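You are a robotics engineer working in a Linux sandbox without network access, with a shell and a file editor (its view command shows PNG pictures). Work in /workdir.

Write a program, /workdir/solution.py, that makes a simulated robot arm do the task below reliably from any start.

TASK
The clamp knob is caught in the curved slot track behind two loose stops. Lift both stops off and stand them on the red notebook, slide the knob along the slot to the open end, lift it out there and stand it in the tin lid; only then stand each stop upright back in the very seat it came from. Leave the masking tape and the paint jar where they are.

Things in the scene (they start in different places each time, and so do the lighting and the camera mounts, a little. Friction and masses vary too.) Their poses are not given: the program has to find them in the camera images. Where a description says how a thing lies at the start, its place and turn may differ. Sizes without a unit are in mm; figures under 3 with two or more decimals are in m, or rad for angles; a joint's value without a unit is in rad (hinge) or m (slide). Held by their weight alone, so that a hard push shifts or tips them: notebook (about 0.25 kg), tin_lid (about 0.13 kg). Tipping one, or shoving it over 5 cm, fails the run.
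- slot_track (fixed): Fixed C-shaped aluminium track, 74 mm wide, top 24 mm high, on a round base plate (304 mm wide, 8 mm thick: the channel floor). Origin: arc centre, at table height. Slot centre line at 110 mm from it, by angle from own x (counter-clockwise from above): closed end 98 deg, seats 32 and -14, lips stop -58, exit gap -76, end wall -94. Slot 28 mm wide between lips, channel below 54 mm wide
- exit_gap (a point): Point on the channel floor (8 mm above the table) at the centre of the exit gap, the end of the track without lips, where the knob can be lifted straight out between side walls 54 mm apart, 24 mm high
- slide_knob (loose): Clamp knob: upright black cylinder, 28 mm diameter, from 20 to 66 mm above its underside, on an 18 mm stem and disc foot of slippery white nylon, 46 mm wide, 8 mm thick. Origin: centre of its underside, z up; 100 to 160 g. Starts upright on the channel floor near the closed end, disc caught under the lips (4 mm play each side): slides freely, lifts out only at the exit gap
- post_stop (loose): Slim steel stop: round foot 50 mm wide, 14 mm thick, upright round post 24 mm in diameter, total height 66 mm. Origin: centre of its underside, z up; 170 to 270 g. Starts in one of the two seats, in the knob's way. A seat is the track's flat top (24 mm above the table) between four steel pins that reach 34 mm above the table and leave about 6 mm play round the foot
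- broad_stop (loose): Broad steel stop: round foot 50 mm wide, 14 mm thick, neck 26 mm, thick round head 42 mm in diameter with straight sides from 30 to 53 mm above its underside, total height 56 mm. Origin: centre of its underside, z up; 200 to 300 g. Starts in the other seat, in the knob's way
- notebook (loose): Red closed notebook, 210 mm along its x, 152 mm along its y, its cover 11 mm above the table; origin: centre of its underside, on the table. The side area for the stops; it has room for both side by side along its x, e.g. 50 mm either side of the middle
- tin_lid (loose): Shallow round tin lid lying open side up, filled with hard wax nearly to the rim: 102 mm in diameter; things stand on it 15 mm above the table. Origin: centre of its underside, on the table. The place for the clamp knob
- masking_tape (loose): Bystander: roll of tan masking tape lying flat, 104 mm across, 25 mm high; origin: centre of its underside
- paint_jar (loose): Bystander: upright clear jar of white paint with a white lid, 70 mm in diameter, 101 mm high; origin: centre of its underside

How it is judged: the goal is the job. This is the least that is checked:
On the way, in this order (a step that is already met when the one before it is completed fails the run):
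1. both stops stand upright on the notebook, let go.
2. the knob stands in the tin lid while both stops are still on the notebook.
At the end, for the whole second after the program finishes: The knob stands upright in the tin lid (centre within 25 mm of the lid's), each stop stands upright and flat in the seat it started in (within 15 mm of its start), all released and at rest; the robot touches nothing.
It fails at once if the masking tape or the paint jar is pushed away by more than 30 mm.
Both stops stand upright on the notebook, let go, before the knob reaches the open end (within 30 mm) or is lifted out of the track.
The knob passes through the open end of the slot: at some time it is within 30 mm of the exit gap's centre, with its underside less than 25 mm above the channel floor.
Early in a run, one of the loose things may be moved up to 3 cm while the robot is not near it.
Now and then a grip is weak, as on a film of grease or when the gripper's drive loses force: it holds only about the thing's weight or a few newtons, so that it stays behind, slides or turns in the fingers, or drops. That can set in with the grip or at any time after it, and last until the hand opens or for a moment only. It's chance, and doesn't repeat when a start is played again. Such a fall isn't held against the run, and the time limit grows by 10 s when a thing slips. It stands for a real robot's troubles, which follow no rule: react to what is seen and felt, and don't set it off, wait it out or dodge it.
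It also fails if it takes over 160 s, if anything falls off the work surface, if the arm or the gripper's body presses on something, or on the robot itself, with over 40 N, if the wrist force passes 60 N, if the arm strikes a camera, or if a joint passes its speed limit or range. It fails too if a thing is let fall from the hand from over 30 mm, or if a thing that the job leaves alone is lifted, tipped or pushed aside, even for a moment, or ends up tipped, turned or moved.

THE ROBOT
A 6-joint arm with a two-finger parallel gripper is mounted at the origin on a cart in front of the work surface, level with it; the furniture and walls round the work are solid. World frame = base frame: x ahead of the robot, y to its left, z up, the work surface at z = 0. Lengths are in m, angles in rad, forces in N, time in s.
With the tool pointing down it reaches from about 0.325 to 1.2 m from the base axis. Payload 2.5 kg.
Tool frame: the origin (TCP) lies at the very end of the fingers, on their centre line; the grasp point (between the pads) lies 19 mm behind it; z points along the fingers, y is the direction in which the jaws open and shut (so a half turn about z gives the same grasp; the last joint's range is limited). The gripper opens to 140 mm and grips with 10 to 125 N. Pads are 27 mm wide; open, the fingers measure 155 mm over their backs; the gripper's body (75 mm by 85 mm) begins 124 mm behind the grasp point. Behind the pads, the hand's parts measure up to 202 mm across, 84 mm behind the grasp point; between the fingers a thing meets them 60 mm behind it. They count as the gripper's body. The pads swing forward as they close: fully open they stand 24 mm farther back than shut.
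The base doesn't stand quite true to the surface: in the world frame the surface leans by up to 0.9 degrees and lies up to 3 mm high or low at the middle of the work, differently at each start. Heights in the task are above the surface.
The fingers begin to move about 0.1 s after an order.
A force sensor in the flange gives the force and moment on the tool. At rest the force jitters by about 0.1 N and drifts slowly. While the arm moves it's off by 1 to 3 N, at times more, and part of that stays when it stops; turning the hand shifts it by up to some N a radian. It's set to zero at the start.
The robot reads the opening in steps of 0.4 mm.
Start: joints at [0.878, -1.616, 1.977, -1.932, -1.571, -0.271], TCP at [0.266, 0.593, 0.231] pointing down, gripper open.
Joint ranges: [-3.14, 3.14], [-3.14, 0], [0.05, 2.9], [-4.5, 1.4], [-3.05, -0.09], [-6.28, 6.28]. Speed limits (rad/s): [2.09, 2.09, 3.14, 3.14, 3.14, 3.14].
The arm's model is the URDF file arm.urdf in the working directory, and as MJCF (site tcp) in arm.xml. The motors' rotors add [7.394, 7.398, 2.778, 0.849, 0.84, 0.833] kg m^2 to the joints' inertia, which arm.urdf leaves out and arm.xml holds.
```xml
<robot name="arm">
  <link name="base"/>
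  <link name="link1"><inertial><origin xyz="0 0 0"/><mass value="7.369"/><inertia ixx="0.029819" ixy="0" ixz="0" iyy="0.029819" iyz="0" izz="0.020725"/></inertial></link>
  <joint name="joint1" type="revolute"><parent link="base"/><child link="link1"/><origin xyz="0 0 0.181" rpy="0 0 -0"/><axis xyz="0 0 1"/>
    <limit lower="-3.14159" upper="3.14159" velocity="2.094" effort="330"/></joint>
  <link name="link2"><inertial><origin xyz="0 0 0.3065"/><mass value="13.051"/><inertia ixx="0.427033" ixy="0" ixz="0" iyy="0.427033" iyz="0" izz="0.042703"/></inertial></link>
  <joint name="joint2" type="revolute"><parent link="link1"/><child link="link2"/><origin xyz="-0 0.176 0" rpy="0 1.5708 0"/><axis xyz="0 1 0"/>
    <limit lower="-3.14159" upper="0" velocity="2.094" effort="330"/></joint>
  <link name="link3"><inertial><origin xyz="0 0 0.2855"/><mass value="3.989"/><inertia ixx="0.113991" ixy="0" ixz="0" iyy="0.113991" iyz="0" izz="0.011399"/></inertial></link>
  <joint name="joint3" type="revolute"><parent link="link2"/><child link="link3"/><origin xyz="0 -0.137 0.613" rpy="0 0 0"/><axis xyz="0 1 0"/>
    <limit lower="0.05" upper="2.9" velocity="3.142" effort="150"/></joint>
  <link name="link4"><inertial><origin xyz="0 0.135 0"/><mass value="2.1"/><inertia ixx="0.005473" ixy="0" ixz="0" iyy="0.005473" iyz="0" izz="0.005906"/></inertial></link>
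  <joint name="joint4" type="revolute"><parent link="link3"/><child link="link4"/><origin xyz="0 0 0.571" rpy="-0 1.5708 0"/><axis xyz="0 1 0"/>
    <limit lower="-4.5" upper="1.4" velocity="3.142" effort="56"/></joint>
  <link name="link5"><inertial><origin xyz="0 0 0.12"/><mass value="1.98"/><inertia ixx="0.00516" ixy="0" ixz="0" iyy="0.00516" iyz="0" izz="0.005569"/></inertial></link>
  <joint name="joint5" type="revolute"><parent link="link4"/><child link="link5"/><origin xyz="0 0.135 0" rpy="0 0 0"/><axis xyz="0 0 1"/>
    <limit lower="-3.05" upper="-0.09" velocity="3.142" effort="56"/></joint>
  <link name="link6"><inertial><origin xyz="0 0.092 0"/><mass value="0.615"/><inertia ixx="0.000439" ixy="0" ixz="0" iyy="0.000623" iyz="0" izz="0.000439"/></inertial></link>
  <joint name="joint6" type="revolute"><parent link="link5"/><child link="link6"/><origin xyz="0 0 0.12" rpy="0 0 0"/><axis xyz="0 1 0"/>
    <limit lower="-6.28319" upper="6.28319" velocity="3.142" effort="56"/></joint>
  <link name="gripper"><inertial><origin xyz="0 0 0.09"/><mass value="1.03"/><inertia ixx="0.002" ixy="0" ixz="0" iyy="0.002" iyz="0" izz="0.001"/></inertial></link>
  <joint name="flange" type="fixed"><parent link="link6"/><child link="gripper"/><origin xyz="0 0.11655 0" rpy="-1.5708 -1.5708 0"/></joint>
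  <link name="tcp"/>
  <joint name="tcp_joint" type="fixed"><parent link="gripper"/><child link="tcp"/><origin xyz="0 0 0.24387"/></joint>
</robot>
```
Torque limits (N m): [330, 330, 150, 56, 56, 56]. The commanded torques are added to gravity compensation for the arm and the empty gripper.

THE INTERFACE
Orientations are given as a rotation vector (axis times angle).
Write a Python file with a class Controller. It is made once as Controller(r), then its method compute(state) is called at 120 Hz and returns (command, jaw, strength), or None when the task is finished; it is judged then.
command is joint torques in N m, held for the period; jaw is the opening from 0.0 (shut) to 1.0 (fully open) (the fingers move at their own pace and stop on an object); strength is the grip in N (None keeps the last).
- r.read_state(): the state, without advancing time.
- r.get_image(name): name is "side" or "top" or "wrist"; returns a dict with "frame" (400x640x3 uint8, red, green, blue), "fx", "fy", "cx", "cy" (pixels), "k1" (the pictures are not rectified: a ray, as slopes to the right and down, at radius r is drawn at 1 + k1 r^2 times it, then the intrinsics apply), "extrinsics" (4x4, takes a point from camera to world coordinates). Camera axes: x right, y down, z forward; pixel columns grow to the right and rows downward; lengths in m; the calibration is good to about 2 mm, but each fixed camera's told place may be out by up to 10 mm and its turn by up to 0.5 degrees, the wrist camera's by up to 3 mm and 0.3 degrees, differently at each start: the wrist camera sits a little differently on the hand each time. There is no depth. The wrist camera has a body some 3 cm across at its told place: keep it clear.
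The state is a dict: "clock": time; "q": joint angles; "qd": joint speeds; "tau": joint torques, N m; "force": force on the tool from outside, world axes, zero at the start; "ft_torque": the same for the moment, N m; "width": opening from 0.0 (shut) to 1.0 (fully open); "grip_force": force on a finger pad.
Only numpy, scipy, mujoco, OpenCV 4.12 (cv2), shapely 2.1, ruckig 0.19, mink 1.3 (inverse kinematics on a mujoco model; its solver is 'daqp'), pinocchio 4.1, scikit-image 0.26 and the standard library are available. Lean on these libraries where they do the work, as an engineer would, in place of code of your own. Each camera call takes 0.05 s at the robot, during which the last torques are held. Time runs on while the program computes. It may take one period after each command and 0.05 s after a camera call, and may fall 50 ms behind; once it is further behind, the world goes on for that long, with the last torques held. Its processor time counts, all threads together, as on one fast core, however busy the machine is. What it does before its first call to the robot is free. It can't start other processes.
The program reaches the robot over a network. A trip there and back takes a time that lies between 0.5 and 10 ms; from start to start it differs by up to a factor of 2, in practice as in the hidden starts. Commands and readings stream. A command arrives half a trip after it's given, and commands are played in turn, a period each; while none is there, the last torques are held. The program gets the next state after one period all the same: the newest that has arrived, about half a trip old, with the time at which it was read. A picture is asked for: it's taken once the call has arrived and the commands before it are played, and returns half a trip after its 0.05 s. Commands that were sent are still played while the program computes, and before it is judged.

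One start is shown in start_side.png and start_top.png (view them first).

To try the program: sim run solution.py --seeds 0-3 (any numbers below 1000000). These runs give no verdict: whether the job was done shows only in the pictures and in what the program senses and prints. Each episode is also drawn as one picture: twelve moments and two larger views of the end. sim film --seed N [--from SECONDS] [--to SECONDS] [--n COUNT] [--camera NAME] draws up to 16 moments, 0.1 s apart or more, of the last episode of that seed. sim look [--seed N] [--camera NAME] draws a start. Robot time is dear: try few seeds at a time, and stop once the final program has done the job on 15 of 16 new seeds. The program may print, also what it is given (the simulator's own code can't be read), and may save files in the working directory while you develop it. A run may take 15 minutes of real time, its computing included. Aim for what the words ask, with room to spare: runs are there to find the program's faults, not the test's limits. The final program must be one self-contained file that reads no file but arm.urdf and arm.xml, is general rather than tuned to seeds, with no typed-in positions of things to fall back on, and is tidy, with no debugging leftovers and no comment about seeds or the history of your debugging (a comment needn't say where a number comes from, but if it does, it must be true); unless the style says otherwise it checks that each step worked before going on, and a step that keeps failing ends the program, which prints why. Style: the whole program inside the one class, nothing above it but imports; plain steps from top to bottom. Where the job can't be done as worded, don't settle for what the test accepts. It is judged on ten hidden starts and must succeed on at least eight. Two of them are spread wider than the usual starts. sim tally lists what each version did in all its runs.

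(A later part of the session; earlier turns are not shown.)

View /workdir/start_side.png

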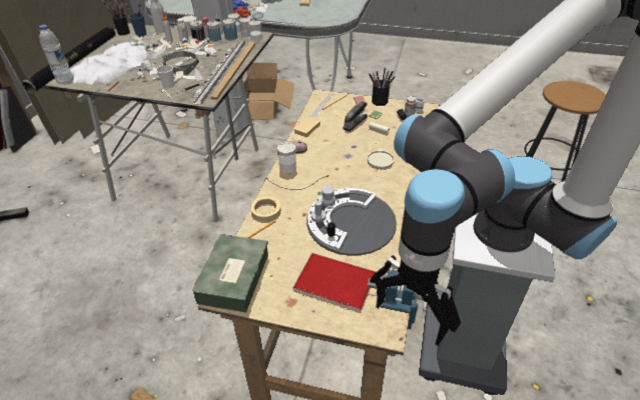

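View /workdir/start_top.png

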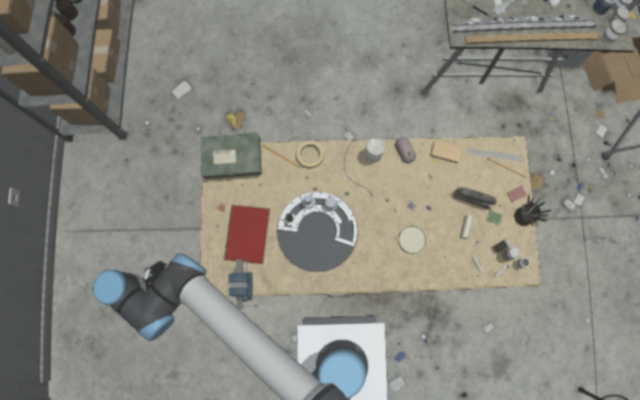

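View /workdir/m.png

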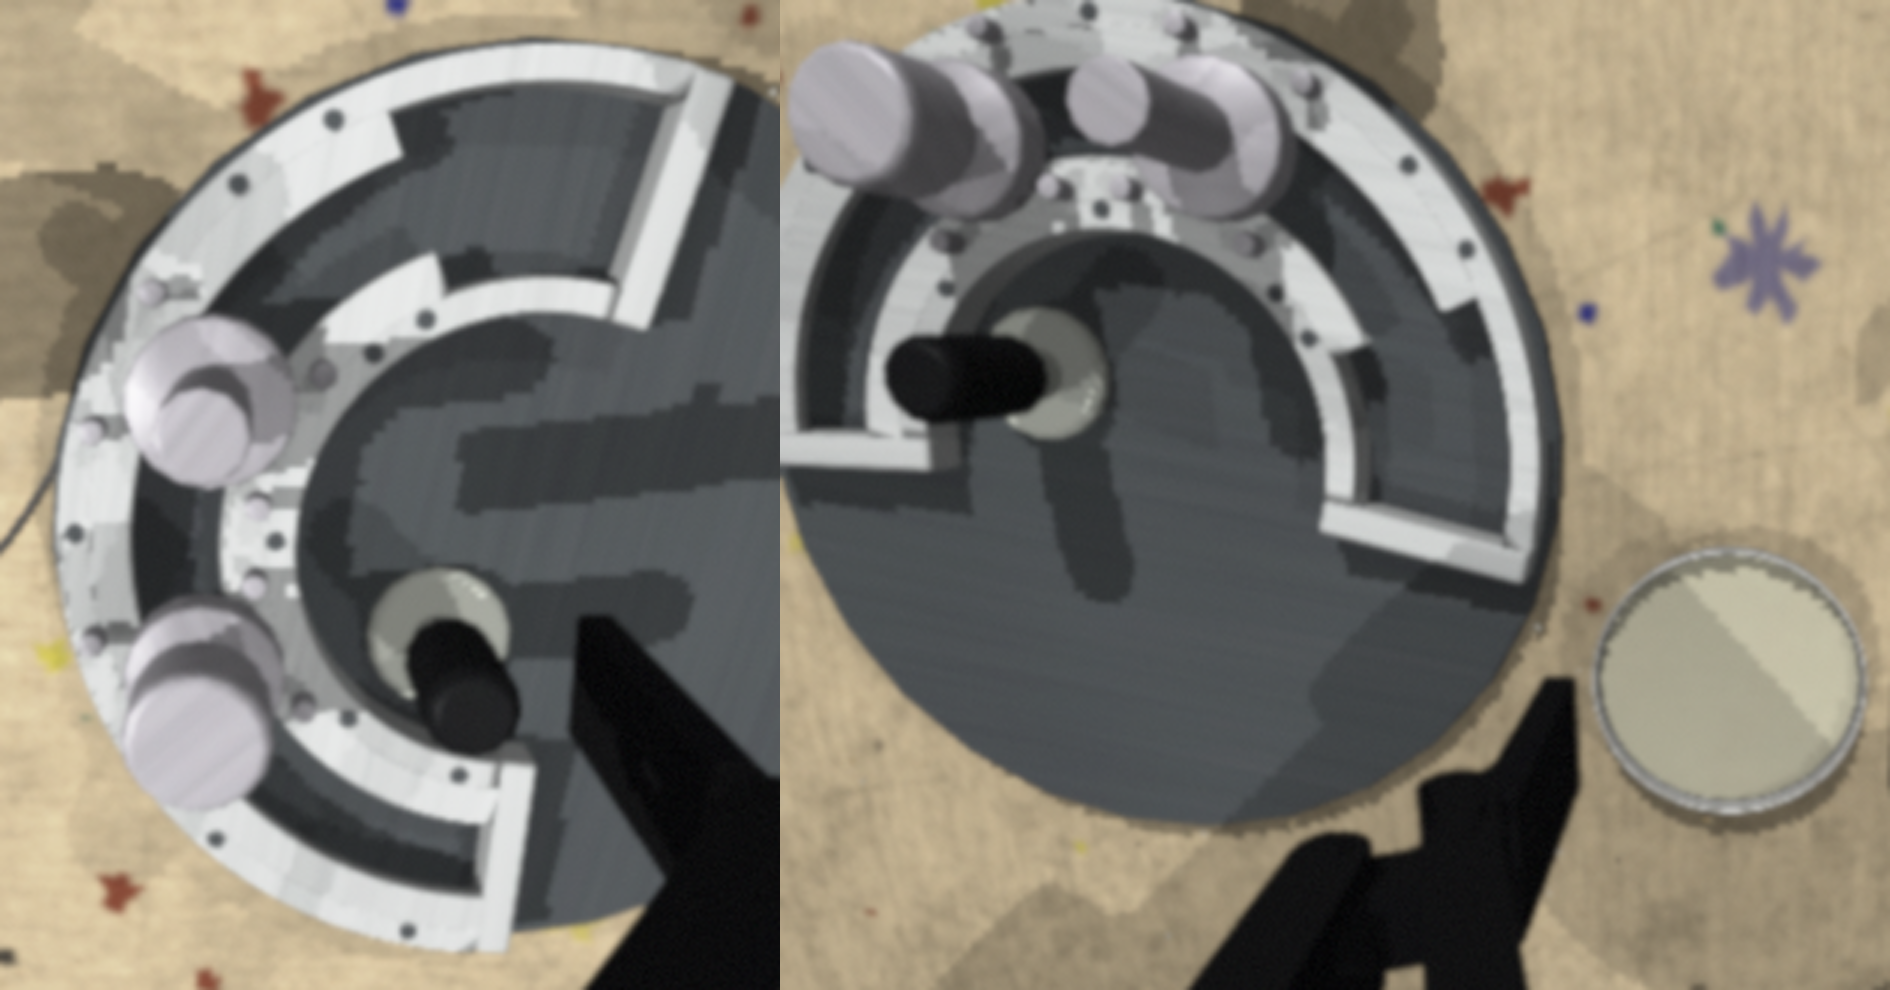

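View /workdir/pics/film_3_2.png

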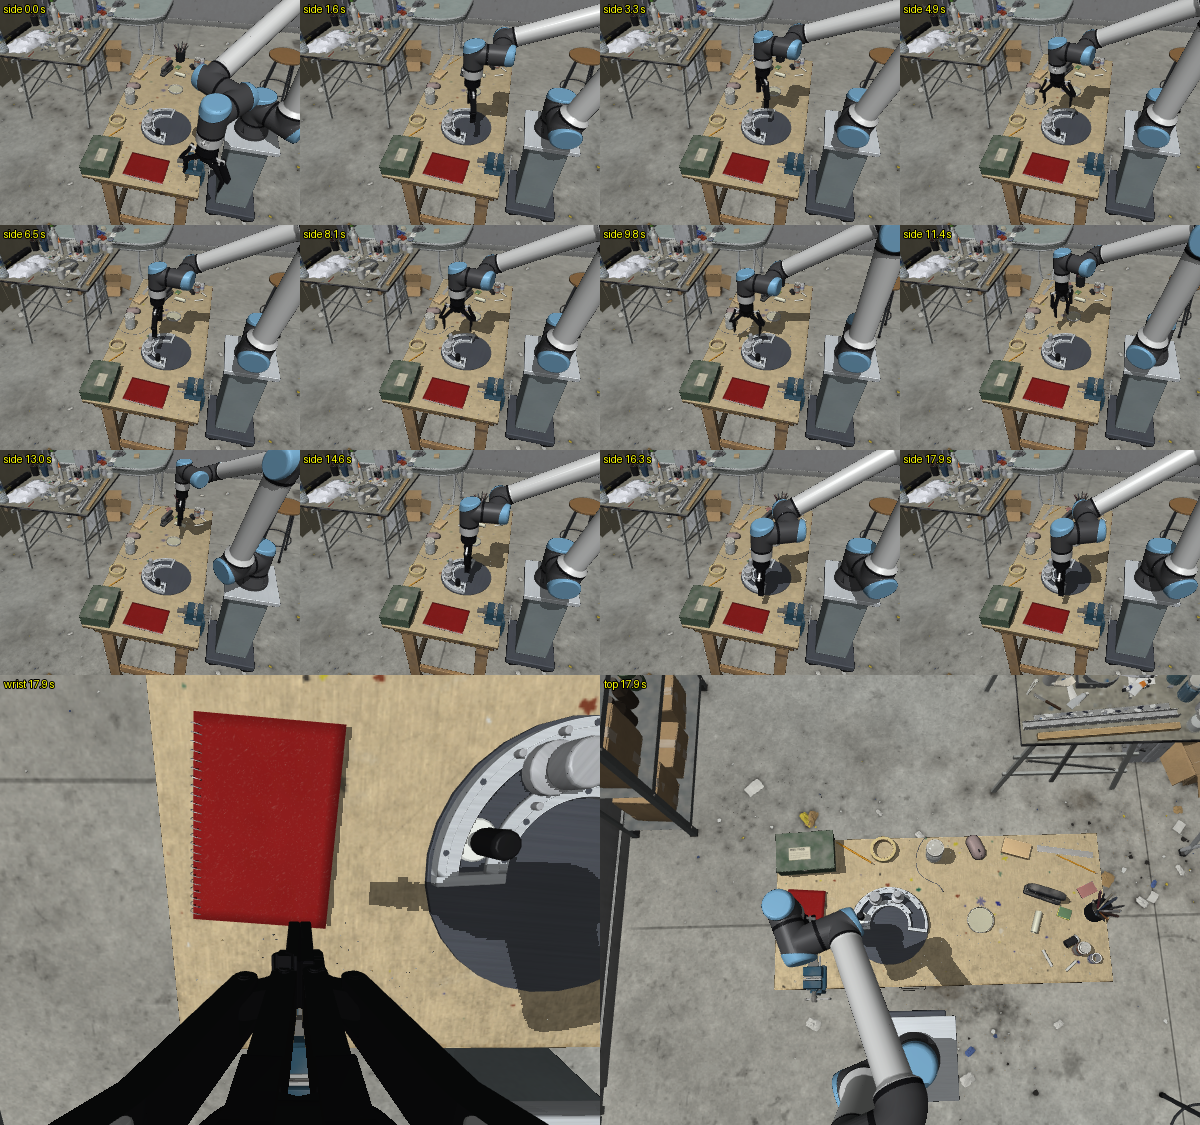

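```bash
cd /workdir; cat > ortho.py <<'E'
import pickle,cv2,numpy as np
log,p=pickle.load(open('data/s25.pkl','rb'))
out=[]
for im in [i for i in p if i['name']=='wrist'][3:5]:
    x,y=np.meshgrid(np.arange(.35,.70,.0004),np.arange(.12,-.23,-.0004))
    P=np.stack([x,y,0*x+.024],-1);E=im['extrinsics'];c=(P-E[:3,3])@E[:3,:3];u=c[...,:2]/c[...,2:]
    u=(u*(1+im['k1']*(u**2).sum(-1,keepdims=True))*im['fx']+[im['cx'],im['cy']]).astype('f4')
    out.append(cv2.remap(im['frame'],u,None,cv2.INTER_CUBIC)[...,::-1])
cv2.imwrite('m.png',np.hstack(out))
f=[i for i in p if i['name']=='wrist'][5]['frame']
for n,(u,v) in dict(knob=(50,125),knobside=(70,125),plate=(130,220),shadow=(100,180),deep=(15,130),steel=(23,35),side=(130,42),wax=(330,210),waxsh=(305,240),wood=(400,200),finger=(200,330)).items(): print(n,f[v,u])
E
python ortho.py
```

View /workdir/m.png

```text
knob [26 25 26]
knobside [ 9  9 10]
plate [78 82 85]
shadow [51 54 56]
deep [37 40 41]
steel [171 168 173]
side [62 61 63]
wax [196 190 167]
waxsh [170 168 146]
wood [187 170 138]
finger [70 64 52]
```

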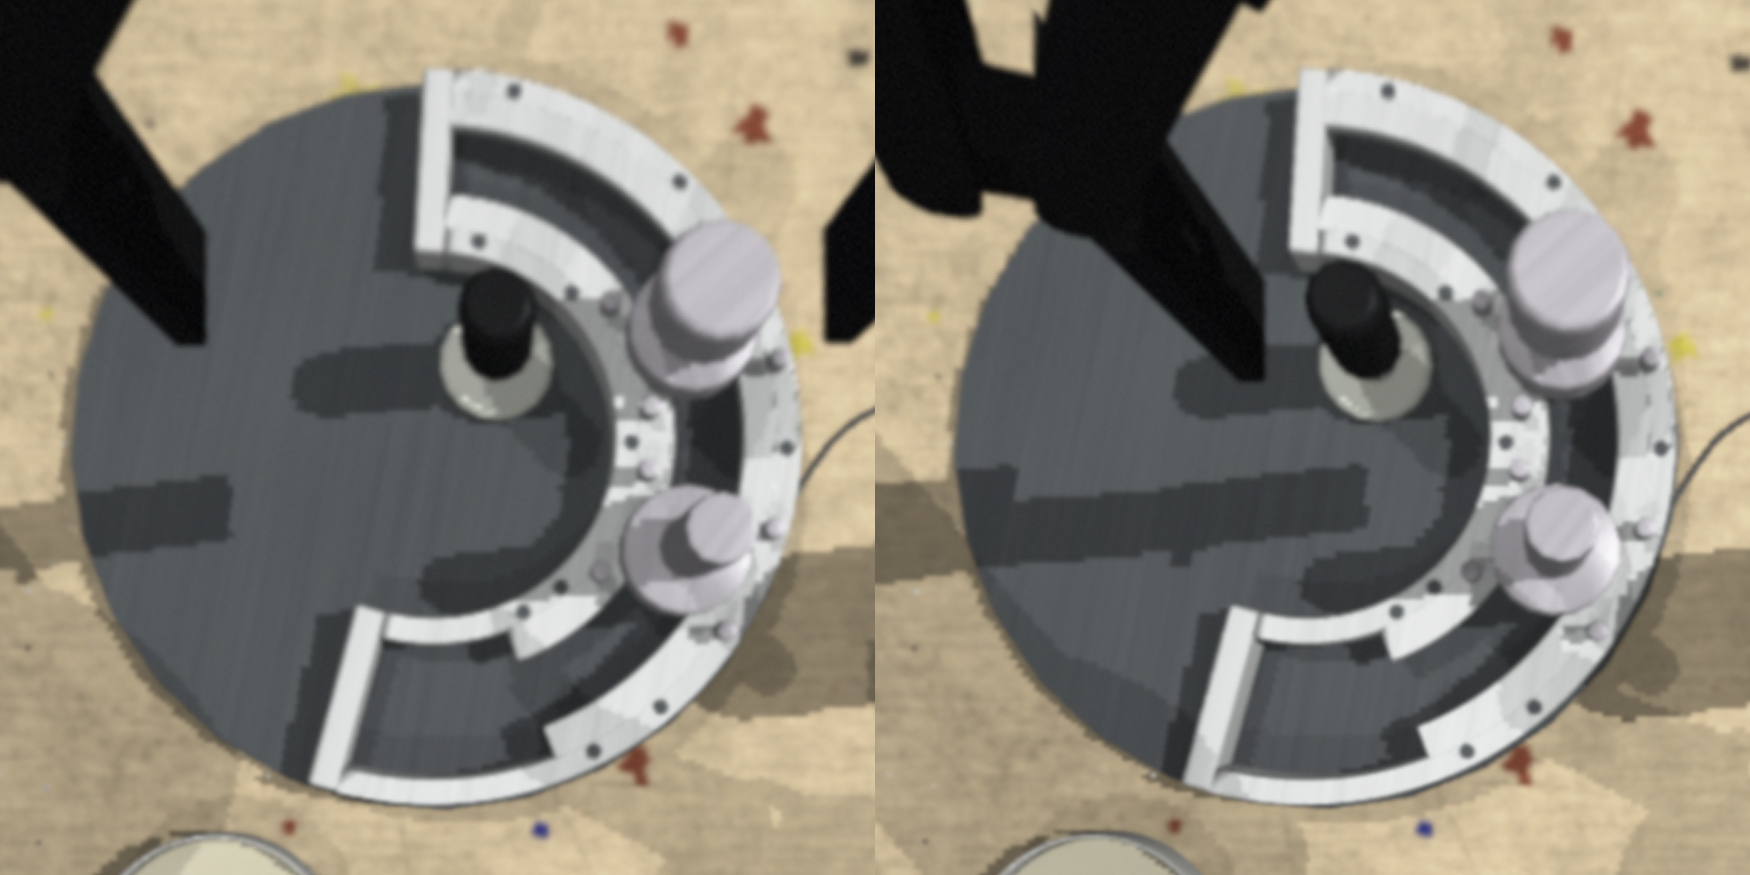

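```bash
cd /workdir; mkdir -p parts; cat > parts/a_head.py <<'E'
import cv2
import mink
import mujoco
import numpy as np
import ruckig
from scipy.optimize import least_squares
from scipy.spatial.transform import Rotation
from shapely.geometry import LineString, Point
from types import SimpleNamespace


class Controller:
    """Frees the clamp knob from the slot track and puts the stops back.

    The job is the generator steps(); each yield is one control period.
    """

    DT = 1 / 120
    TRIES = 4

    # The track: heights above the table, and angles about its centre.
    SLOT_RADIUS, PLATE_RADIUS = 0.110, 0.152
    FLOOR, TRACK_TOP, PIN_TOP = 0.008, 0.024, 0.034
    CLOSED_END, LIPS_END, EXIT, END_WALL = np.radians([98, -58, -76, -94])
    SEATS = np.radians([32, -14])

    NOTEBOOK_TOP, WAX_TOP = 0.011, 0.015
    CARRY = PIN_TOP + 0.012     # underside of a carried thing
    HOVER = 0.135               # fingertips of the empty hand

    # Round things as stacked cylinders (radius, from, to), in mm.
    SHAPES = {
        "post stop": [(25, 0, 14), (12, 14, 66)],
        "broad stop": [(25, 0, 14), (13, 14, 30), (21, 30, 55)],
        "knob": [(23, 0, 8), (9, 8, 20), (14, 20, 66)],
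        "lid": [(50, 0, 16)],
        "jar": [(35, 0, 101)],
        "plate": [(152, 0, 8)],
    }
    # Height of the fingertips above the underside of the thing they grip.
    GRIP_HEIGHT = {"post stop": 0.021, "broad stop": 0.020, "knob": 0.032}
    GRIP_FORCE = 45.0

    def __init__(self, r):
        cv2.setNumThreads(1)
        self.robot = r
        self.model = mujoco.MjModel.from_xml_path("arm.xml")
        self.model.opt.gravity[:] = 0       # the robot compensates gravity itself
        self.data = mujoco.MjData(self.model)
        self.arm = mink.Configuration(self.model)
        self.task = mink.FrameTask("tcp", "site", 1.0, 1.0)
        self.post, self.broad, self.knob, self.lid, self.jar, self.plate = (
            self.make_thing(name) for name in self.SHAPES)
        self.track = np.eye(4)      # the track's pose; its xy plane is the table
        self.mount = np.eye(4)      # correction to the wrist camera's told pose
        self.notebook = None
        self.unmasked = None        # wrist pixels that the open fingers leave free

        self.state = r.read_state()
        self.arm.update(self.state["q"])
        tool = self.arm.get_transform_frame_to_world("tcp", "site").as_matrix()
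        self.pos, self.rot = tool[:3, 3].copy(), tool[:3, :3].copy()
        self.targets = [self.arm.q.copy()] * 3
        self.integral = np.zeros(6)
        self.force = np.zeros(3)
        self.jaw = 1.0
        self.coasting = False
        self.job = self.steps()

    def compute(self, state):
        self.state = state
        self.force += 0.4 * (state["force"] - self.force)
        try:
            next(self.job)
        except StopIteration:
            return None
        except RuntimeError as reason:
            self.say(f"giving up: {reason}")
            return None
        return self.torques(), self.jaw, self.GRIP_FORCE

    def say(self, text):
        print(f"{self.state['clock']:6.1f} s  {text}")

E
cat > parts/d_vision.py <<'E'
    # ------------------------------------------------------------- geometry

    @staticmethod
    def unit(v):
        return v / (np.linalg.norm(v, axis=-1, keepdims=True) + 1e-9)

    @staticmethod
    def transform(six):
        """4x4 matrix of a translation followed by a rotation vector."""
        matrix = np.eye(4)
        matrix[:3, :3] = Rotation.from_rotvec(six[3:]).as_matrix()
        matrix[:3, 3] = six[:3]
        return matrix

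    @property
    def up(self):
        return self.track[:3, 2]

    def height(self, point):
        return (point - self.track[:3, 3]) @ self.up

    def level(self, point, height):
        """The point(s) moved along the table's normal to a height above it."""
        return point + np.multiply.outer(height - self.height(point), self.up)

    def apart(self, a, b):
        return np.linalg.norm(self.level(a, 0) - self.level(b, 0), axis=-1)

    def tilt(self, axis):
        return np.arccos(np.clip(axis @ self.up, -1, 1))

    def slot_point(self, angle, height):
        x, y = self.SLOT_RADIUS * np.cos(angle), self.SLOT_RADIUS * np.sin(angle)
        return (self.track @ [x, y, height, 1])[:3]

    def polar(self, point):
        """Radius and angle about the track's centre."""
        x, y, _ = ((point - self.track[:3, 3]) @ self.track[:3, :3]).T
        return np.hypot(x, y), np.arctan2(y, x)

    def disc(self, centre, radius, step, height):
        """A round grid of points at a height above the table."""
        line = np.arange(-radius, radius + step / 2, step)
        grid = np.stack(np.meshgrid(line, line, [0.0]), -1).reshape(-1, 3)
        return self.level(centre + grid[np.linalg.norm(grid, axis=1) <= radius], height)

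    def ground(self, thing, points):
        """Height of what the thing would rest on at each of the points."""
        radius, angle = self.polar(points)
        height = np.where(radius < self.PLATE_RADIUS, self.FLOOR, 0.0)
        off_slot = np.abs(radius - self.SLOT_RADIUS)
        on_track = (off_slot < 0.037) & (angle > self.END_WALL) & (angle < self.CLOSED_END)
        sunk = (off_slot < 0.008) & ((angle < self.LIPS_END) | (thing is self.knob))
        height[on_track & ~sunk] = self.TRACK_TOP
        if self.notebook is not None:
            local = (points - self.notebook.pos)[:, :2] @ self.notebook.axes.T
            height[np.all(np.abs(local) < [0.105, 0.076], axis=1)] = self.NOTEBOOK_TOP
        if self.lid.pos is not None:
            height[self.apart(points, self.lid.pos) < 0.051] = self.WAX_TOP
        return height

    # --------------------------------------------------------------- vision

    def make_thing(self, name):
        """A round thing with its outline: rim and side points, their tangents, and
        which of them show from each angle to the axis (camera towards local +x)."""
        shape = np.array(self.SHAPES[name]) / 1000
        points, tangents = [], []
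        for i, (radius, low, high) in enumerate(shape):
            count = int(np.clip(radius * 1000, 16, 48))
            rims = [low] if i == 0 or shape[i - 1, 0] < radius else []
            rims += [high] if i == len(shape) - 1 or shape[i + 1, 0] < radius else []
            for z in rims:
                for a in (np.arange(count) + 0.5) * 2 * np.pi / count:
                    points.append([radius * np.cos(a), radius * np.sin(a), z])
                    tangents.append([-np.sin(a), np.cos(a), 0])
            for z in np.arange(low + 0.003, high, 0.006):
                points += [[0, radius, z], [0, -radius, z]]
                tangents += [[0, 0, 1]] * 2
        points = np.array(points)
        angles = np.radians(np.arange(181))
        rays = np.stack([np.sin(angles), 0 * angles, np.cos(angles)], -1)
        visible = np.ones((len(rays), len(points)), bool)
        for distance in np.arange(0.002, 0.08, 0.002):
            x, y, z = np.moveaxis(points + distance * rays[:, None], -1, 0)
            for radius, low, high in shape:
                visible &= ~((np.hypot(x, y) < radius) & (z > low) & (z < high))
        return SimpleNamespace(
            name=name, shape=shape, foot=shape[0, 0], head=shape[-1, 0], length=shape[-1, 2],
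            points=np.float32(points), tangents=np.float32(tangents),
            visible=np.float32(visible), pos=None, axis=None)

    def make_view(self, shot, wrist):
        """Edge maps and colour maps of a picture. An edge is stored as the doubled
        angle of its gradient, scaled by its strength among its neighbours."""
        image = cv2.GaussianBlur(np.float32(shot["frame"]), (0, 0), 0.6)
        gx, gy = (cv2.Sobel(np.sqrt(image), cv2.CV_32F, i, 1 - i, scale=1 / 8) for i in (1, 0))
        mean = np.full((1, 3), 1 / 3)
        xx, xy, yy = (cv2.transform(m, mean) for m in (gx * gx, gx * gy, gy * gy))
        strength = np.sqrt(xx + yy) + 1e-6
        scale = strength * (cv2.dilate(strength, np.ones((5, 5))) + 0.12)
        fine = cv2.merge([(xx - yy) / scale, 2 * xy / scale])
        red, green, blue = cv2.split(image)
        grey = np.float32((blue > 0.86 * red) & (green > 35))
        return SimpleNamespace(
            shot=shot, wrist=wrist, brightness=cv2.transform(image, mean),
            fine=fine, coarse=cv2.GaussianBlur(fine, (0, 0), 1.6),
            red=np.float32((red > 1.7 * green) & (red > 1.7 * blue) & (red > 35)),
            colour={"post stop": grey, "broad stop": grey, "jar": grey,
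                    "plate": np.float32(grey * (green < 135)),
                    "knob": np.clip((48 - green) / 20, 0, 1),
                    "lid": np.float32((green > 0.93 * red) & (green > 70))})

    def project(self, view, points, mount=None):
        """Pixels of world points."""
        pose = self.camera_pose(view, mount)
        x, y, z = np.moveaxis((points - pose[:3, 3]) @ pose[:3, :3], -1, 0)
        return np.stack(self.pixels(view, x / z, y / z), -1)

    def camera_pose(self, view, mount=None):
        pose = view.shot["extrinsics"]
        return pose @ (self.mount if mount is None else mount) if view.wrist else pose

    @staticmethod
    def pixels(view, x, y):
        shot = view.shot
        bend = 1 + float(shot["k1"]) * np.minimum(x * x + y * y, 2)
        return (x * bend * float(shot["fx"]) + float(shot["cx"]),
                y * bend * float(shot["fy"]) + float(shot["cy"]))

    @staticmethod
    def sample(image, pixels):
        return cv2.remap(image, np.float32(pixels), None, cv2.INTER_LINEAR)

    def match(self, thing, views, places, axes, layer):
        """How well the thing's outline and colour fit the views, for many poses."""
        total = np.zeros(len(places))
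        _, low, high = thing.shape[-1]
        for view in views:
            pose = self.camera_pose(view)
            base = np.float32((places - pose[:3, 3]) @ pose[:3, :3])
            axis = np.float32(axes @ pose[:3, :3])
            eye = -self.unit(base + axis * float(thing.length / 2))
            cos = np.clip(np.sum(eye * axis, -1), -1, 1)
            front = self.unit(eye - cos[:, None] * axis)
            frame = np.stack([front.T, np.cross(axis, front).T, axis.T], -1)
            px, py, pz = frame @ thing.points.T + base.T[..., None]
            tx, ty, tz = frame @ thing.tangents.T
            x, y = px / pz, py / pz
            dx, dy = tx - x * tz, ty - y * tz
            length = np.sqrt(dx * dx + dy * dy) + 1e-6
            shown = thing.visible[np.rint(np.degrees(np.arccos(cos))).astype(int)]
            edge = cv2.remap(getattr(view, layer), *self.pixels(view, x, y), cv2.INTER_LINEAR)
            along = (edge[..., 0] * (dy * dy - dx * dx) - edge[..., 1] * 2 * dx * dy) / length
            outline = np.sum(shown * along, 1) / np.sum(shown * length, 1)
            core = places[:, None] + axes[:, None] * np.linspace(low, high, 4)[1:, None]
            colour = self.sample(view.colour[thing.name], self.project(view, core)).mean(1)
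            total += outline - 0.4 * (1 - colour)
        return total / len(views)

    def fit(self, thing, views, places, axes=None, free=False, keep=30):
        """The best pose near any of the given ones, by a shrinking random search.
        Height and tilt change only if free. Returns score, place and axis."""
        random = np.random.default_rng(0)
        axes = np.broadcast_to(self.up if axes is None else axes, places.shape)
        scores = np.concatenate([
            self.match(thing, views, places[i:i + 1000], axes[i:i + 1000], "coarse")
            for i in range(0, len(places), 1000)])
        for step in np.geomspace(0.004, 0.0002, 14 if free else 8):
            best = np.argsort(-scores)[:keep]
            noise = random.normal(size=(2, len(best), 30 if free else 12, 3)) * step
            noise[:, :, 0] = 0
            if not free:
                noise[0, ..., 2] = noise[1] = 0
            turned = self.unit(axes[best, None] + noise[1] / 0.03)
            moved = places[best, None] + noise[0] + (axes[best, None] - turned) * thing.length / 2
            tried = self.match(thing, views, moved.reshape(-1, 3), turned.reshape(-1, 3),
                               "coarse" if step > 0.0016 else "fine").reshape(len(best), -1)
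            pick = np.arange(len(best)), tried.argmax(1)
            scores, places, axes = tried[pick], moved[pick], turned[pick]
            keep = max(3, int(keep * 0.7))
        best = scores.argmax()
        return scores[best], places[best], axes[best]

    def fit_notebook(self, view, around, reach):
        """Finds the notebook as a red rectangle of its size; says whether it did."""
        step = reach / 250
        line = np.arange(-250, 250) * step
        grid = self.level(around + np.stack(np.meshgrid(line, line, [0.0]), -1)[:, :, 0],
                          self.NOTEBOOK_TOP)
        red = np.uint8(self.sample(view.red, self.project(view, grid)) > 0.5)
        red = cv2.morphologyEx(red, cv2.MORPH_OPEN, np.ones((5, 5)))
        for contour in cv2.findContours(red, cv2.RETR_EXTERNAL, cv2.CHAIN_APPROX_SIMPLE)[0]:
            centre, size, degrees = cv2.minAreaRect(contour)
            if np.all(np.abs(np.sort(size) * step - [0.152, 0.210]) < 0.03):
                a = np.radians(degrees + 90 * (size[1] > size[0]))
                self.notebook = SimpleNamespace(
                    pos=grid[round(centre[1]), round(centre[0])],
                    axes=np.array([[np.cos(a), np.sin(a)], [-np.sin(a), np.cos(a)]]))
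                return True
        return False

    def guess_track(self, views, around, reach, step):
        """Rough pose of the track: its round plate, then the turn of the bright C."""
        score, centre, _ = self.fit(self.plate, views, self.disc(around, reach, step, 0))
        angles = np.radians(np.arange(-180, 180))
        ring = np.stack([np.cos(angles), np.sin(angles), 0 * angles], -1)
        rings = self.level(centre + np.multiply.outer([0.079, 0.141], ring), self.TRACK_TOP)
        bright = sum(np.minimum(self.sample(v.brightness, self.project(v, rings)), 160).sum(0)
                     for v in views)
        arc = (angles > self.END_WALL - 0.1) & (angles < self.CLOSED_END + 0.1)
        turn = np.argmax([bright @ np.roll(arc, shift) for shift in range(360)])
        self.track = self.transform(np.r_[centre, 0, 0, np.radians(turn)])
        return score

    def track_edges(self):
        """Points on the track's upper edges, in its own frame, with their outward
        normals and the sign of the change in brightness along these."""
        edges = []
        for radius, side, first, last, z, sign in [
                (0.073, -1, self.END_WALL, self.CLOSED_END, self.TRACK_TOP, -1),
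                (0.096, 1, self.LIPS_END, self.CLOSED_END, self.TRACK_TOP, -1),
                (0.124, -1, self.LIPS_END, self.CLOSED_END, self.TRACK_TOP, -1),
                (0.083, 1, self.END_WALL, self.LIPS_END, self.TRACK_TOP, -1),
                (0.137, -1, self.END_WALL, self.LIPS_END, self.TRACK_TOP, -1),
                (0.152, 1, self.CLOSED_END + 0.2, self.END_WALL + 6.1, self.FLOOR, 1)]:
            for a in np.arange(first + 0.05, last - 0.05, 0.004 / radius):
                c, s = np.cos(a), np.sin(a)
                edges.append([radius * c, radius * s, z, side * c, side * s, 0, sign])
        across = np.arange(0.078, 0.144, 0.003)
        for a, offset, side, radii in [
                (self.CLOSED_END, 0.012, 1, across), (self.END_WALL, -0.012, -1, across),
                (self.CLOSED_END, 0, -1, across[8:15]), (self.END_WALL, 0, 1, across[4:-4])]:
            c, s = np.cos(a), np.sin(a)
            edges += [[r * c - offset * s, r * s + offset * c, self.TRACK_TOP,
                       -side * s, side * c, 0, -1] for r in radii]
        edges = np.array(edges)
        return edges[:, :3], edges[:, 3:6], edges[:, 6]

    def fit_track(self, views):
        """Fits the track's pose and the wrist camera's mount together to the edges in
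        views at several turns of the hand. Returns the share of edges that agree."""
        points, normals, signs = self.track_edges()
        guess, x = self.track.copy(), np.zeros(12)
        spread = np.repeat([0.02, 0.05, 0.002, 0.004], 3)

        def drawn(x, view, local):
            track = guess @ self.transform(x[:6])
            return self.project(view, local @ track[:3, :3].T + track[:3, 3],
                                self.transform(x[6:]))

        def misfit(x):
            return np.concatenate([np.sum((drawn(x, view, local) - seen) * normal, 1)
                                   for view, local, seen, normal in pairs] + [x / spread])

        for reach in (9, 5, 3, 2):
            pairs = []
            offsets = np.arange(-reach - 1, reach + 1.01, 0.125)
            for view in views:
                # Only edges whose side face is hidden are free of a second, lower edge.
                eye = np.linalg.solve(guess, view.shot["extrinsics"][:, 3])[:3]
                use = np.sum((eye - points) * normals, 1) < 0.005
                at = drawn(x, view, points[use])
                along = drawn(x, view, points[use] + 1e-4 * np.cross(normals[use], [0, 0, 1]))
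                normal = self.unit(along - at) @ [[0, -1], [1, 0]]
                lines = at[:, None] + offsets[:, None] * normal[:, None]
                profile = self.sample(view.brightness, lines)
                slope = (profile[:, 16:] - profile[:, :-16]) * signs[use, None]
                seen = at + offsets[8:-8][slope.argmax(1), None] * normal
                good = (slope.max(1) > 20) & (self.sample(self.unmasked, lines).min(1) > 0.99)
                pairs.append((view, points[use][good], seen[good], normal[good]))
            x = least_squares(misfit, x, x_scale=spread, loss="cauchy",
                              f_scale=reach / 5, max_nfev=12).x
        self.track, self.mount = guess @ self.transform(x[:6]), self.transform(x[6:])
        errors = np.abs(misfit(x)[:-12])
        return np.sum(errors < 0.7) / max(len(errors), 200)
E
cat > off.py <<'E'
import pickle,time,sys,cv2,numpy as np
from scipy.spatial.transform import Rotation
np.set_printoptions(precision=4,suppress=True,linewidth=180)
import glob
src=''.join(open(f).read() for f in sorted(glob.glob('parts/[a-d]_*.py')))
if 'def steps' not in src: src+="\n    def steps(s): yield\n"
exec(src)
class R:
    def read_state(s): return dict(q=np.array([0.878,-1.616,1.977,-1.932,-1.571,-0.271]),clock=0)
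def draw(c,v,things,Z=3,track=True):
    im=cv2.resize(np.ascontiguousarray(v.shot['frame'][...,::-1]),None,fx=Z,fy=Z,interpolation=cv2.INTER_CUBIC)
    def dots(P,col):
        for u in c.project(v,P): cv2.circle(im,tuple(int(round(k)) for k in (u+.5)*Z-.5),1,col,-1)
    if track: dots(c.track_edges()[0]@c.track[:3,:3].T+c.track[:3,3],(0,0,255))
    for t in things:
        eye=c.unit(c.camera_pose(v)[:3,3]-t.pos-t.axis*t.length/2);cs=eye@t.axis;f=c.unit(eye-cs*t.axis)
        P=t.pos+t.points@np.array([f,np.cross(t.axis,f),t.axis])
        dots(P[t.visible[int(round(np.degrees(np.arccos(cs))))]>0],(0,255,0))
    return im
if __name__=='__main__':
    c=Controller(R());log,p=pickle.load(open('data/s25.pkl','rb'))
    T=[time.time()]
    def tk(*a): print(round(time.time()-T[0],3),*a);T[0]=time.time()
    top=c.make_view(p[0],False);tk()
    mid=np.array([.55,0,0])
    tk(c.guess_track([top],mid,.45,.01),c.track[:3,3]);tk(c.fit_notebook(top,mid,.7),c.notebook)
    for t in (c.lid,c.jar):
        s,t.pos,t.axis=c.fit(t,[top],c.disc(mid,.6,.01,0));tk(t.name,s,t.pos)
    V=[c.make_view(i,True) for i in p if i['name']=='wrist']
    c.unmasked=cv2.erode(np.float32(np.max([v.brightness for v in V[:5]],0)>40),np.ones((7,7)))
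    for idx in ([0,1,3],[1,2,4],[1,3],[0,1,2,3,4]):
        W=[V[i] for i in idx];c.mount=np.eye(4);ce=c.track[:3,3].copy();c.track=np.eye(4)
        tk(c.guess_track(W,ce,.04,.004))
        tk(c.fit_track(W),c.track[:3,3],c.up,Rotation.from_matrix(c.track[:3,:3]).as_rotvec(),c.mount[:3,3],Rotation.from_matrix(c.mount[:3,:3]).as_rotvec())
    W=[V[i] for i in (0,1,3)]
    for t in (c.post,c.broad):
        r=[c.fit(t,W,c.disc(c.slot_point(a,0),.012,.003,.024),keep=5) for a in c.SEATS];tk(t.name,r)
        s,t.pos,t.axis=max(r,key=lambda k:k[0]);tk(c.fit(t,W,np.tile(t.pos,(4,1)),free=True),c.polar(t.pos))
    g=c.disc(c.track[:3,3],.2,.005,0);g=c.level(g,c.ground(c.knob,g))
    t=c.knob;s,t.pos,t.axis=c.fit(t,W,g);tk(s,t.pos);tk(c.fit(t,W,np.tile(t.pos,(4,1)),free=True))
    t=c.jar;s,t.pos,t.axis=c.fit(t,W,c.disc(t.pos,.05,.004,0));tk(s,t.pos)
    t=c.lid;s,t.pos,t.axis=c.fit(t,V[5:6],c.disc(t.pos,.05,.004,0));tk(s,t.pos)
    th=[c.post,c.broad,c.knob,c.jar,c.lid]
    cv2.imwrite('m.png',np.hstack([draw(c,V[4],th)[:1100,700:1600],draw(c,V[5],th)[:1100,:1100]]))
E
OMP_NUM_THREADS=1 python off.py
```

View /workdir/m.png

```text
0.017
0.022 0.6602727770805359 [ 0.5068 -0.0607  0.    ]
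0.023 True namespace(pos=array([0.5416, 0.4088, 0.011 ]), axes=array([[-0.9983,  0.0587],
       [-0.0587, -0.9983]]))
0.027 lid 0.504741907119751 [ 0.4366 -0.2929  0.    ]
0.028 jar 0.4805774986743927 [ 0.7553 -0.1259  0.    ]
0.17 0.3948043684164683
0.121 0.6825657894736842 [ 0.5209 -0.0555  0.0017] [0.036  0.0215 0.9991] [-0.0248  0.0339 -0.1901] [ 0.0004 -0.0033 -0.    ] [-0.0066  0.005   0.0001]
0.016 0.3861745595932007
0.122 0.7906197654941374 [ 0.5212 -0.0551  0.001 ] [0.0138 0.0107 0.9998] [-0.012   0.0127 -0.1944] [ 0.0015 -0.001  -0.0001] [-0.      0.0014  0.0022]
0.013 0.37369008362293243
0.085 0.6326530612244898 [ 0.5208 -0.0556  0.0023] [0.0425 0.0201 0.9989] [-0.0241  0.0405 -0.1923] [ 0.002  -0.0059 -0.    ] [-0.0139  0.0001 -0.0001]
0.025 0.3982680976390839
0.187 0.7642357642357642 [ 0.5213 -0.0553  0.0013] [0.0145 0.0135 0.9998] [-0.0148  0.0132 -0.1919] [ 0.0008 -0.0011 -0.0001] [-0.0006  0.0036  0.0005]
0.013 post stop [(np.float64(0.2570889741182327), array([ 0.623 , -0.0159,  0.0233]), array([0.0145, 0.0135, 0.9998])), (np.float64(0.4308993419011434), array([ 0.6197, -0.1027,  0.0246]), array([0.0145, 0.0135, 0.9998]))]
0.014 (np.float64(0.44128187497456867), array([ 0.6195, -0.1021,  0.0243]), array([ 0.0254, -0.0052,  0.9997])) (np.float64(0.10912612466001656), np.float64(-0.2612163200670931))
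0.013 broad stop [(np.float64(0.4421684741973877), array([ 0.6228, -0.0167,  0.0233]), array([0.0145, 0.0135, 0.9998])), (np.float64(0.2517908563216527), array([ 0.6202, -0.1029,  0.0245]), array([0.0145, 0.0135, 0.9998]))]
0.014 (np.float64(0.4629351596037547), array([ 0.6222, -0.0159,  0.0248]), array([ 0.0428, -0.0214,  0.9989])) (np.float64(0.10816545448359176), np.float64(0.5533773336840069))
0.042 0.544172873099645 [ 0.5464 -0.0224  0.0083]
0.014 (np.float64(0.5561008254686991), array([ 0.5461, -0.022 ,  0.0083]), array([ 0.0345, -0.019 ,  0.9992]))
0.015 0.0867281158765157 [ 0.7663 -0.1264 -0.0014]
0.005 0.47938814759254456 [ 0.4231 -0.2678  0.0056]
```

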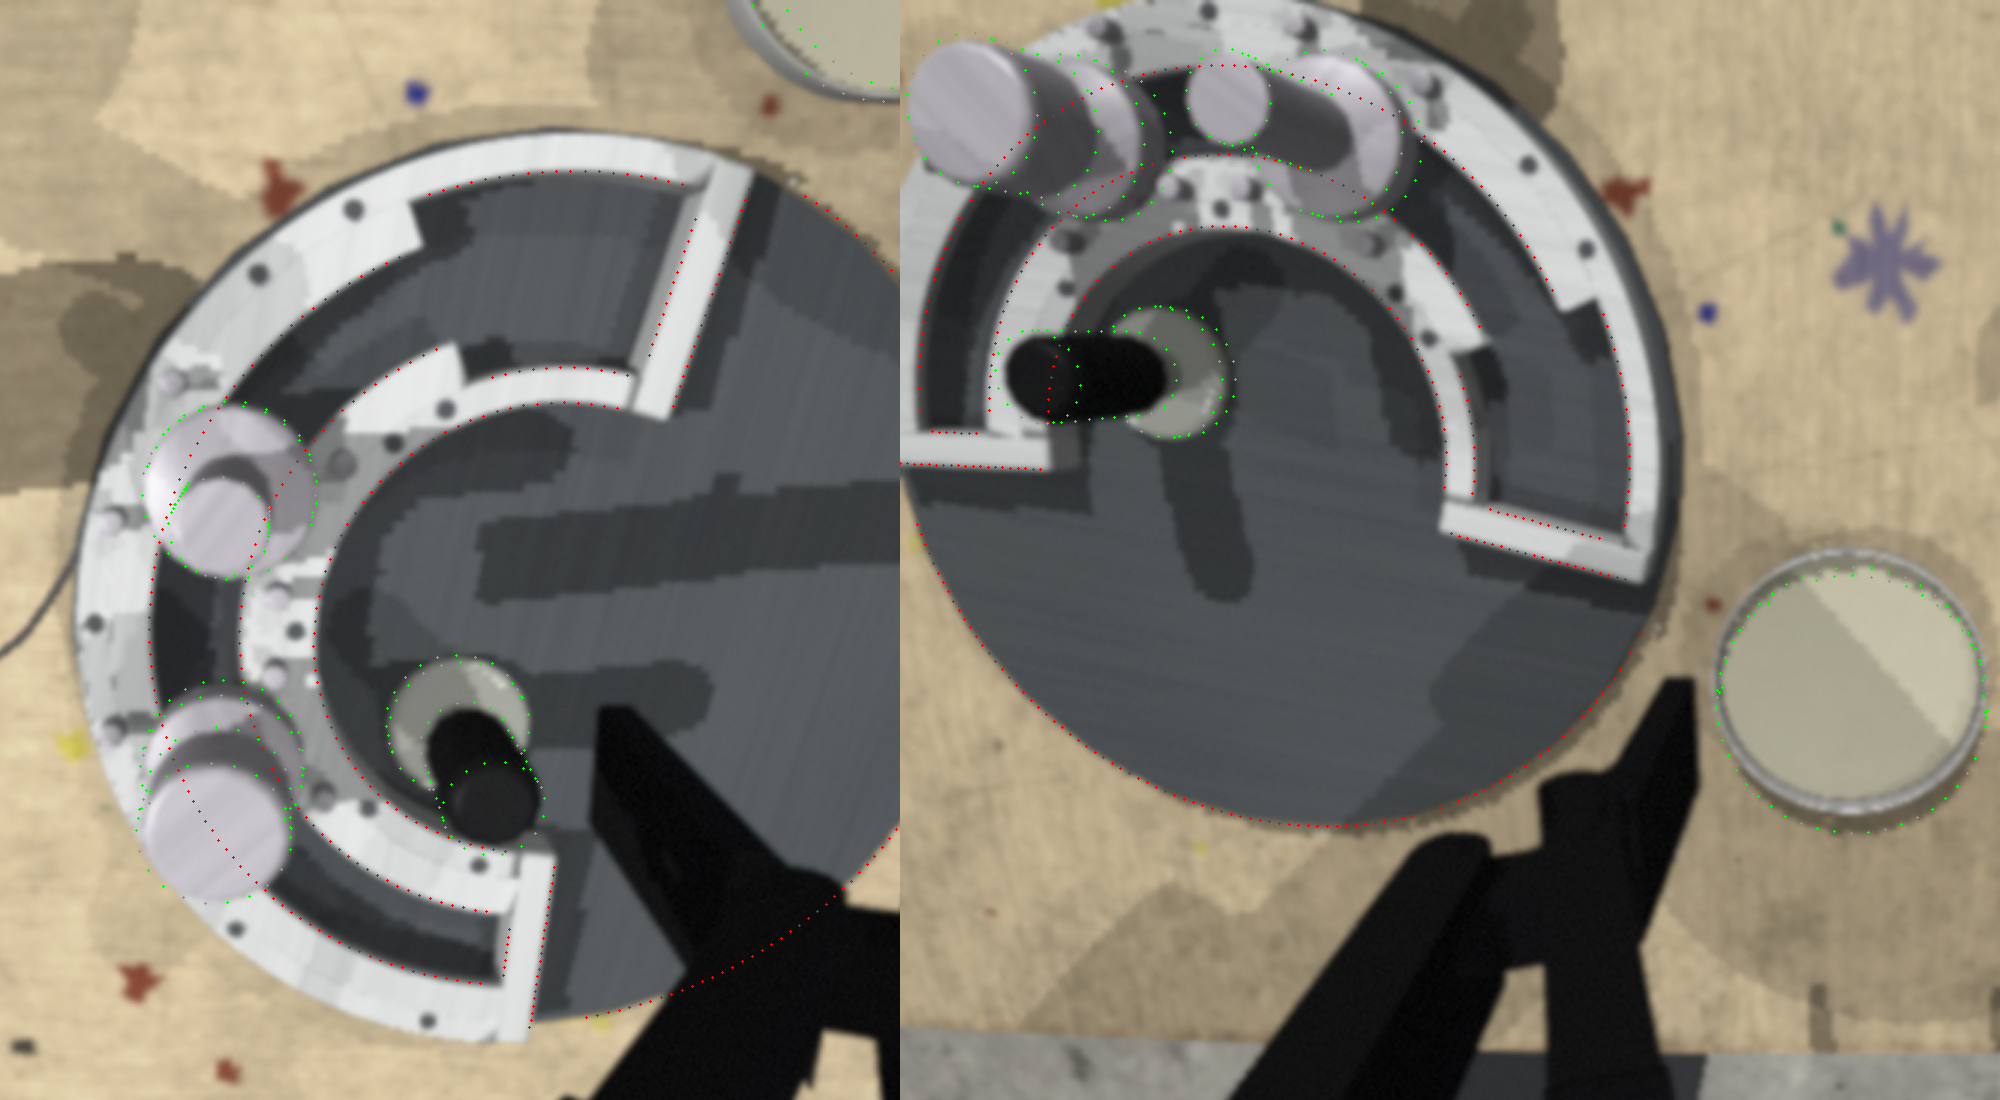

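```bash
cd /workdir; python - <<'E'
s=open('parts/d_vision.py').read()
s=s.replace("profile = self.sample(view.brightness, lines)\n","profile = self.sample(view.brightness ** 2.2, lines) / 255 ** 2.2\n").replace("slope.max(1) > 20","slope.max(1) > 0.04")
s=s.replace("brightness=cv2.transform(image, mean)",'brightness=cv2.transform(np.float32(shot["frame"]), mean)')
s=s.replace("spread = np.repeat([0.02, 0.05, 0.002, 0.004], 3)","spread = np.array([0.02] * 3 + [0.006, 0.006, 0.05] + [0.002] * 3 + [0.003] * 3)")
s=s.replace("        errors = np.abs(misfit","        self.dbg=(pairs,misfit(x))\n        errors = np.abs(misfit")
open('parts/d_vision.py','w').write(s)
E
cat > off2.py <<'E'
from off import *
c=Controller(R());log,p=pickle.load(open('data/s25.pkl','rb'))
V=[c.make_view(i,True) for i in p if i['name']=='wrist']
c.unmasked=cv2.erode(np.float32(np.max([v.brightness for v in V[:5]],0)>40),np.ones((7,7)))
for idx in ([0,1,3],[1,2,4],[1,3,5],[0,1,2,3,4,5]):
    W=[V[i] for i in idx];c.mount=np.eye(4);c.track=np.eye(4)
    c.guess_track(W,np.array([.51,-.06,0]),.04,.004)
    print(c.fit_track(W),c.track[:3,3],c.up,c.mount[:3,3],Rotation.from_matrix(c.mount[:3,:3]).as_rotvec())
pairs,e=c.dbg;P=np.vstack([p[1] for p in pairs]);e=e[:len(P)];r=np.hypot(P[:,0],P[:,1]);rest=r>0
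for k in (.073,.096,.124,.083,.137,.152):
    m=abs(r-k)<1e-7;rest&=~m;print(k,m.sum(),np.percentile(e[m],[25,50,75]) if m.any() else '')
for a,o in ((c.CLOSED_END,0),(c.CLOSED_END,.012),(c.END_WALL,0),(c.END_WALL,-.012)):
    m=abs(-P[:,0]*np.sin(a)+P[:,1]*np.cos(a)-o)<1e-6;print(a,o,m.sum(),np.percentile(e[m],[25,50,75]) if m.any() else '')
E
python off2.py
```

```text
0.6612903225806451 [ 0.5207 -0.0554  0.0001] [0.0598 0.0185 0.998 ] [ 0.001  -0.0035 -0.    ] [-0.0068  0.0031  0.0002]
0.6957236842105263 [ 0.521  -0.0546 -0.0003] [0.0385 0.0103 0.9992] [ 0.0017 -0.0035 -0.    ] [-0.0066  0.0002  0.0187]
0.6465661641541038 [ 0.5212 -0.0552  0.0017] [0.0402 0.0038 0.9992] [ 0.0036 -0.0095 -0.    ] [-0.0231 -0.0036  0.0003]
0.7185185185185186 [ 0.5213 -0.0552  0.0003] [0.0276 0.0107 0.9996] [ 0.0008 -0.0011 -0.0001] [-0.0003  0.0036  0.0021]
0.073 163 [-0.448  -0.1245  0.1653]
0.096 250 [-0.2579  0.1293  0.4255]
0.124 39 [-0.4575 -0.1841  0.1625]
0.083 40 [-0.0507  0.1166  0.3686]
0.137 19 [-0.027   0.1304  0.2471]
0.152 448 [-1.843  -0.5035  0.255 ]
1.710422666954443 0 0 
1.710422666954443 0.012 128 [0.0694 0.2971 0.5341]
-1.6406094968746698 0 0 
-1.6406094968746698 -0.012 128 [0.0104 0.2453 0.4369]
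```

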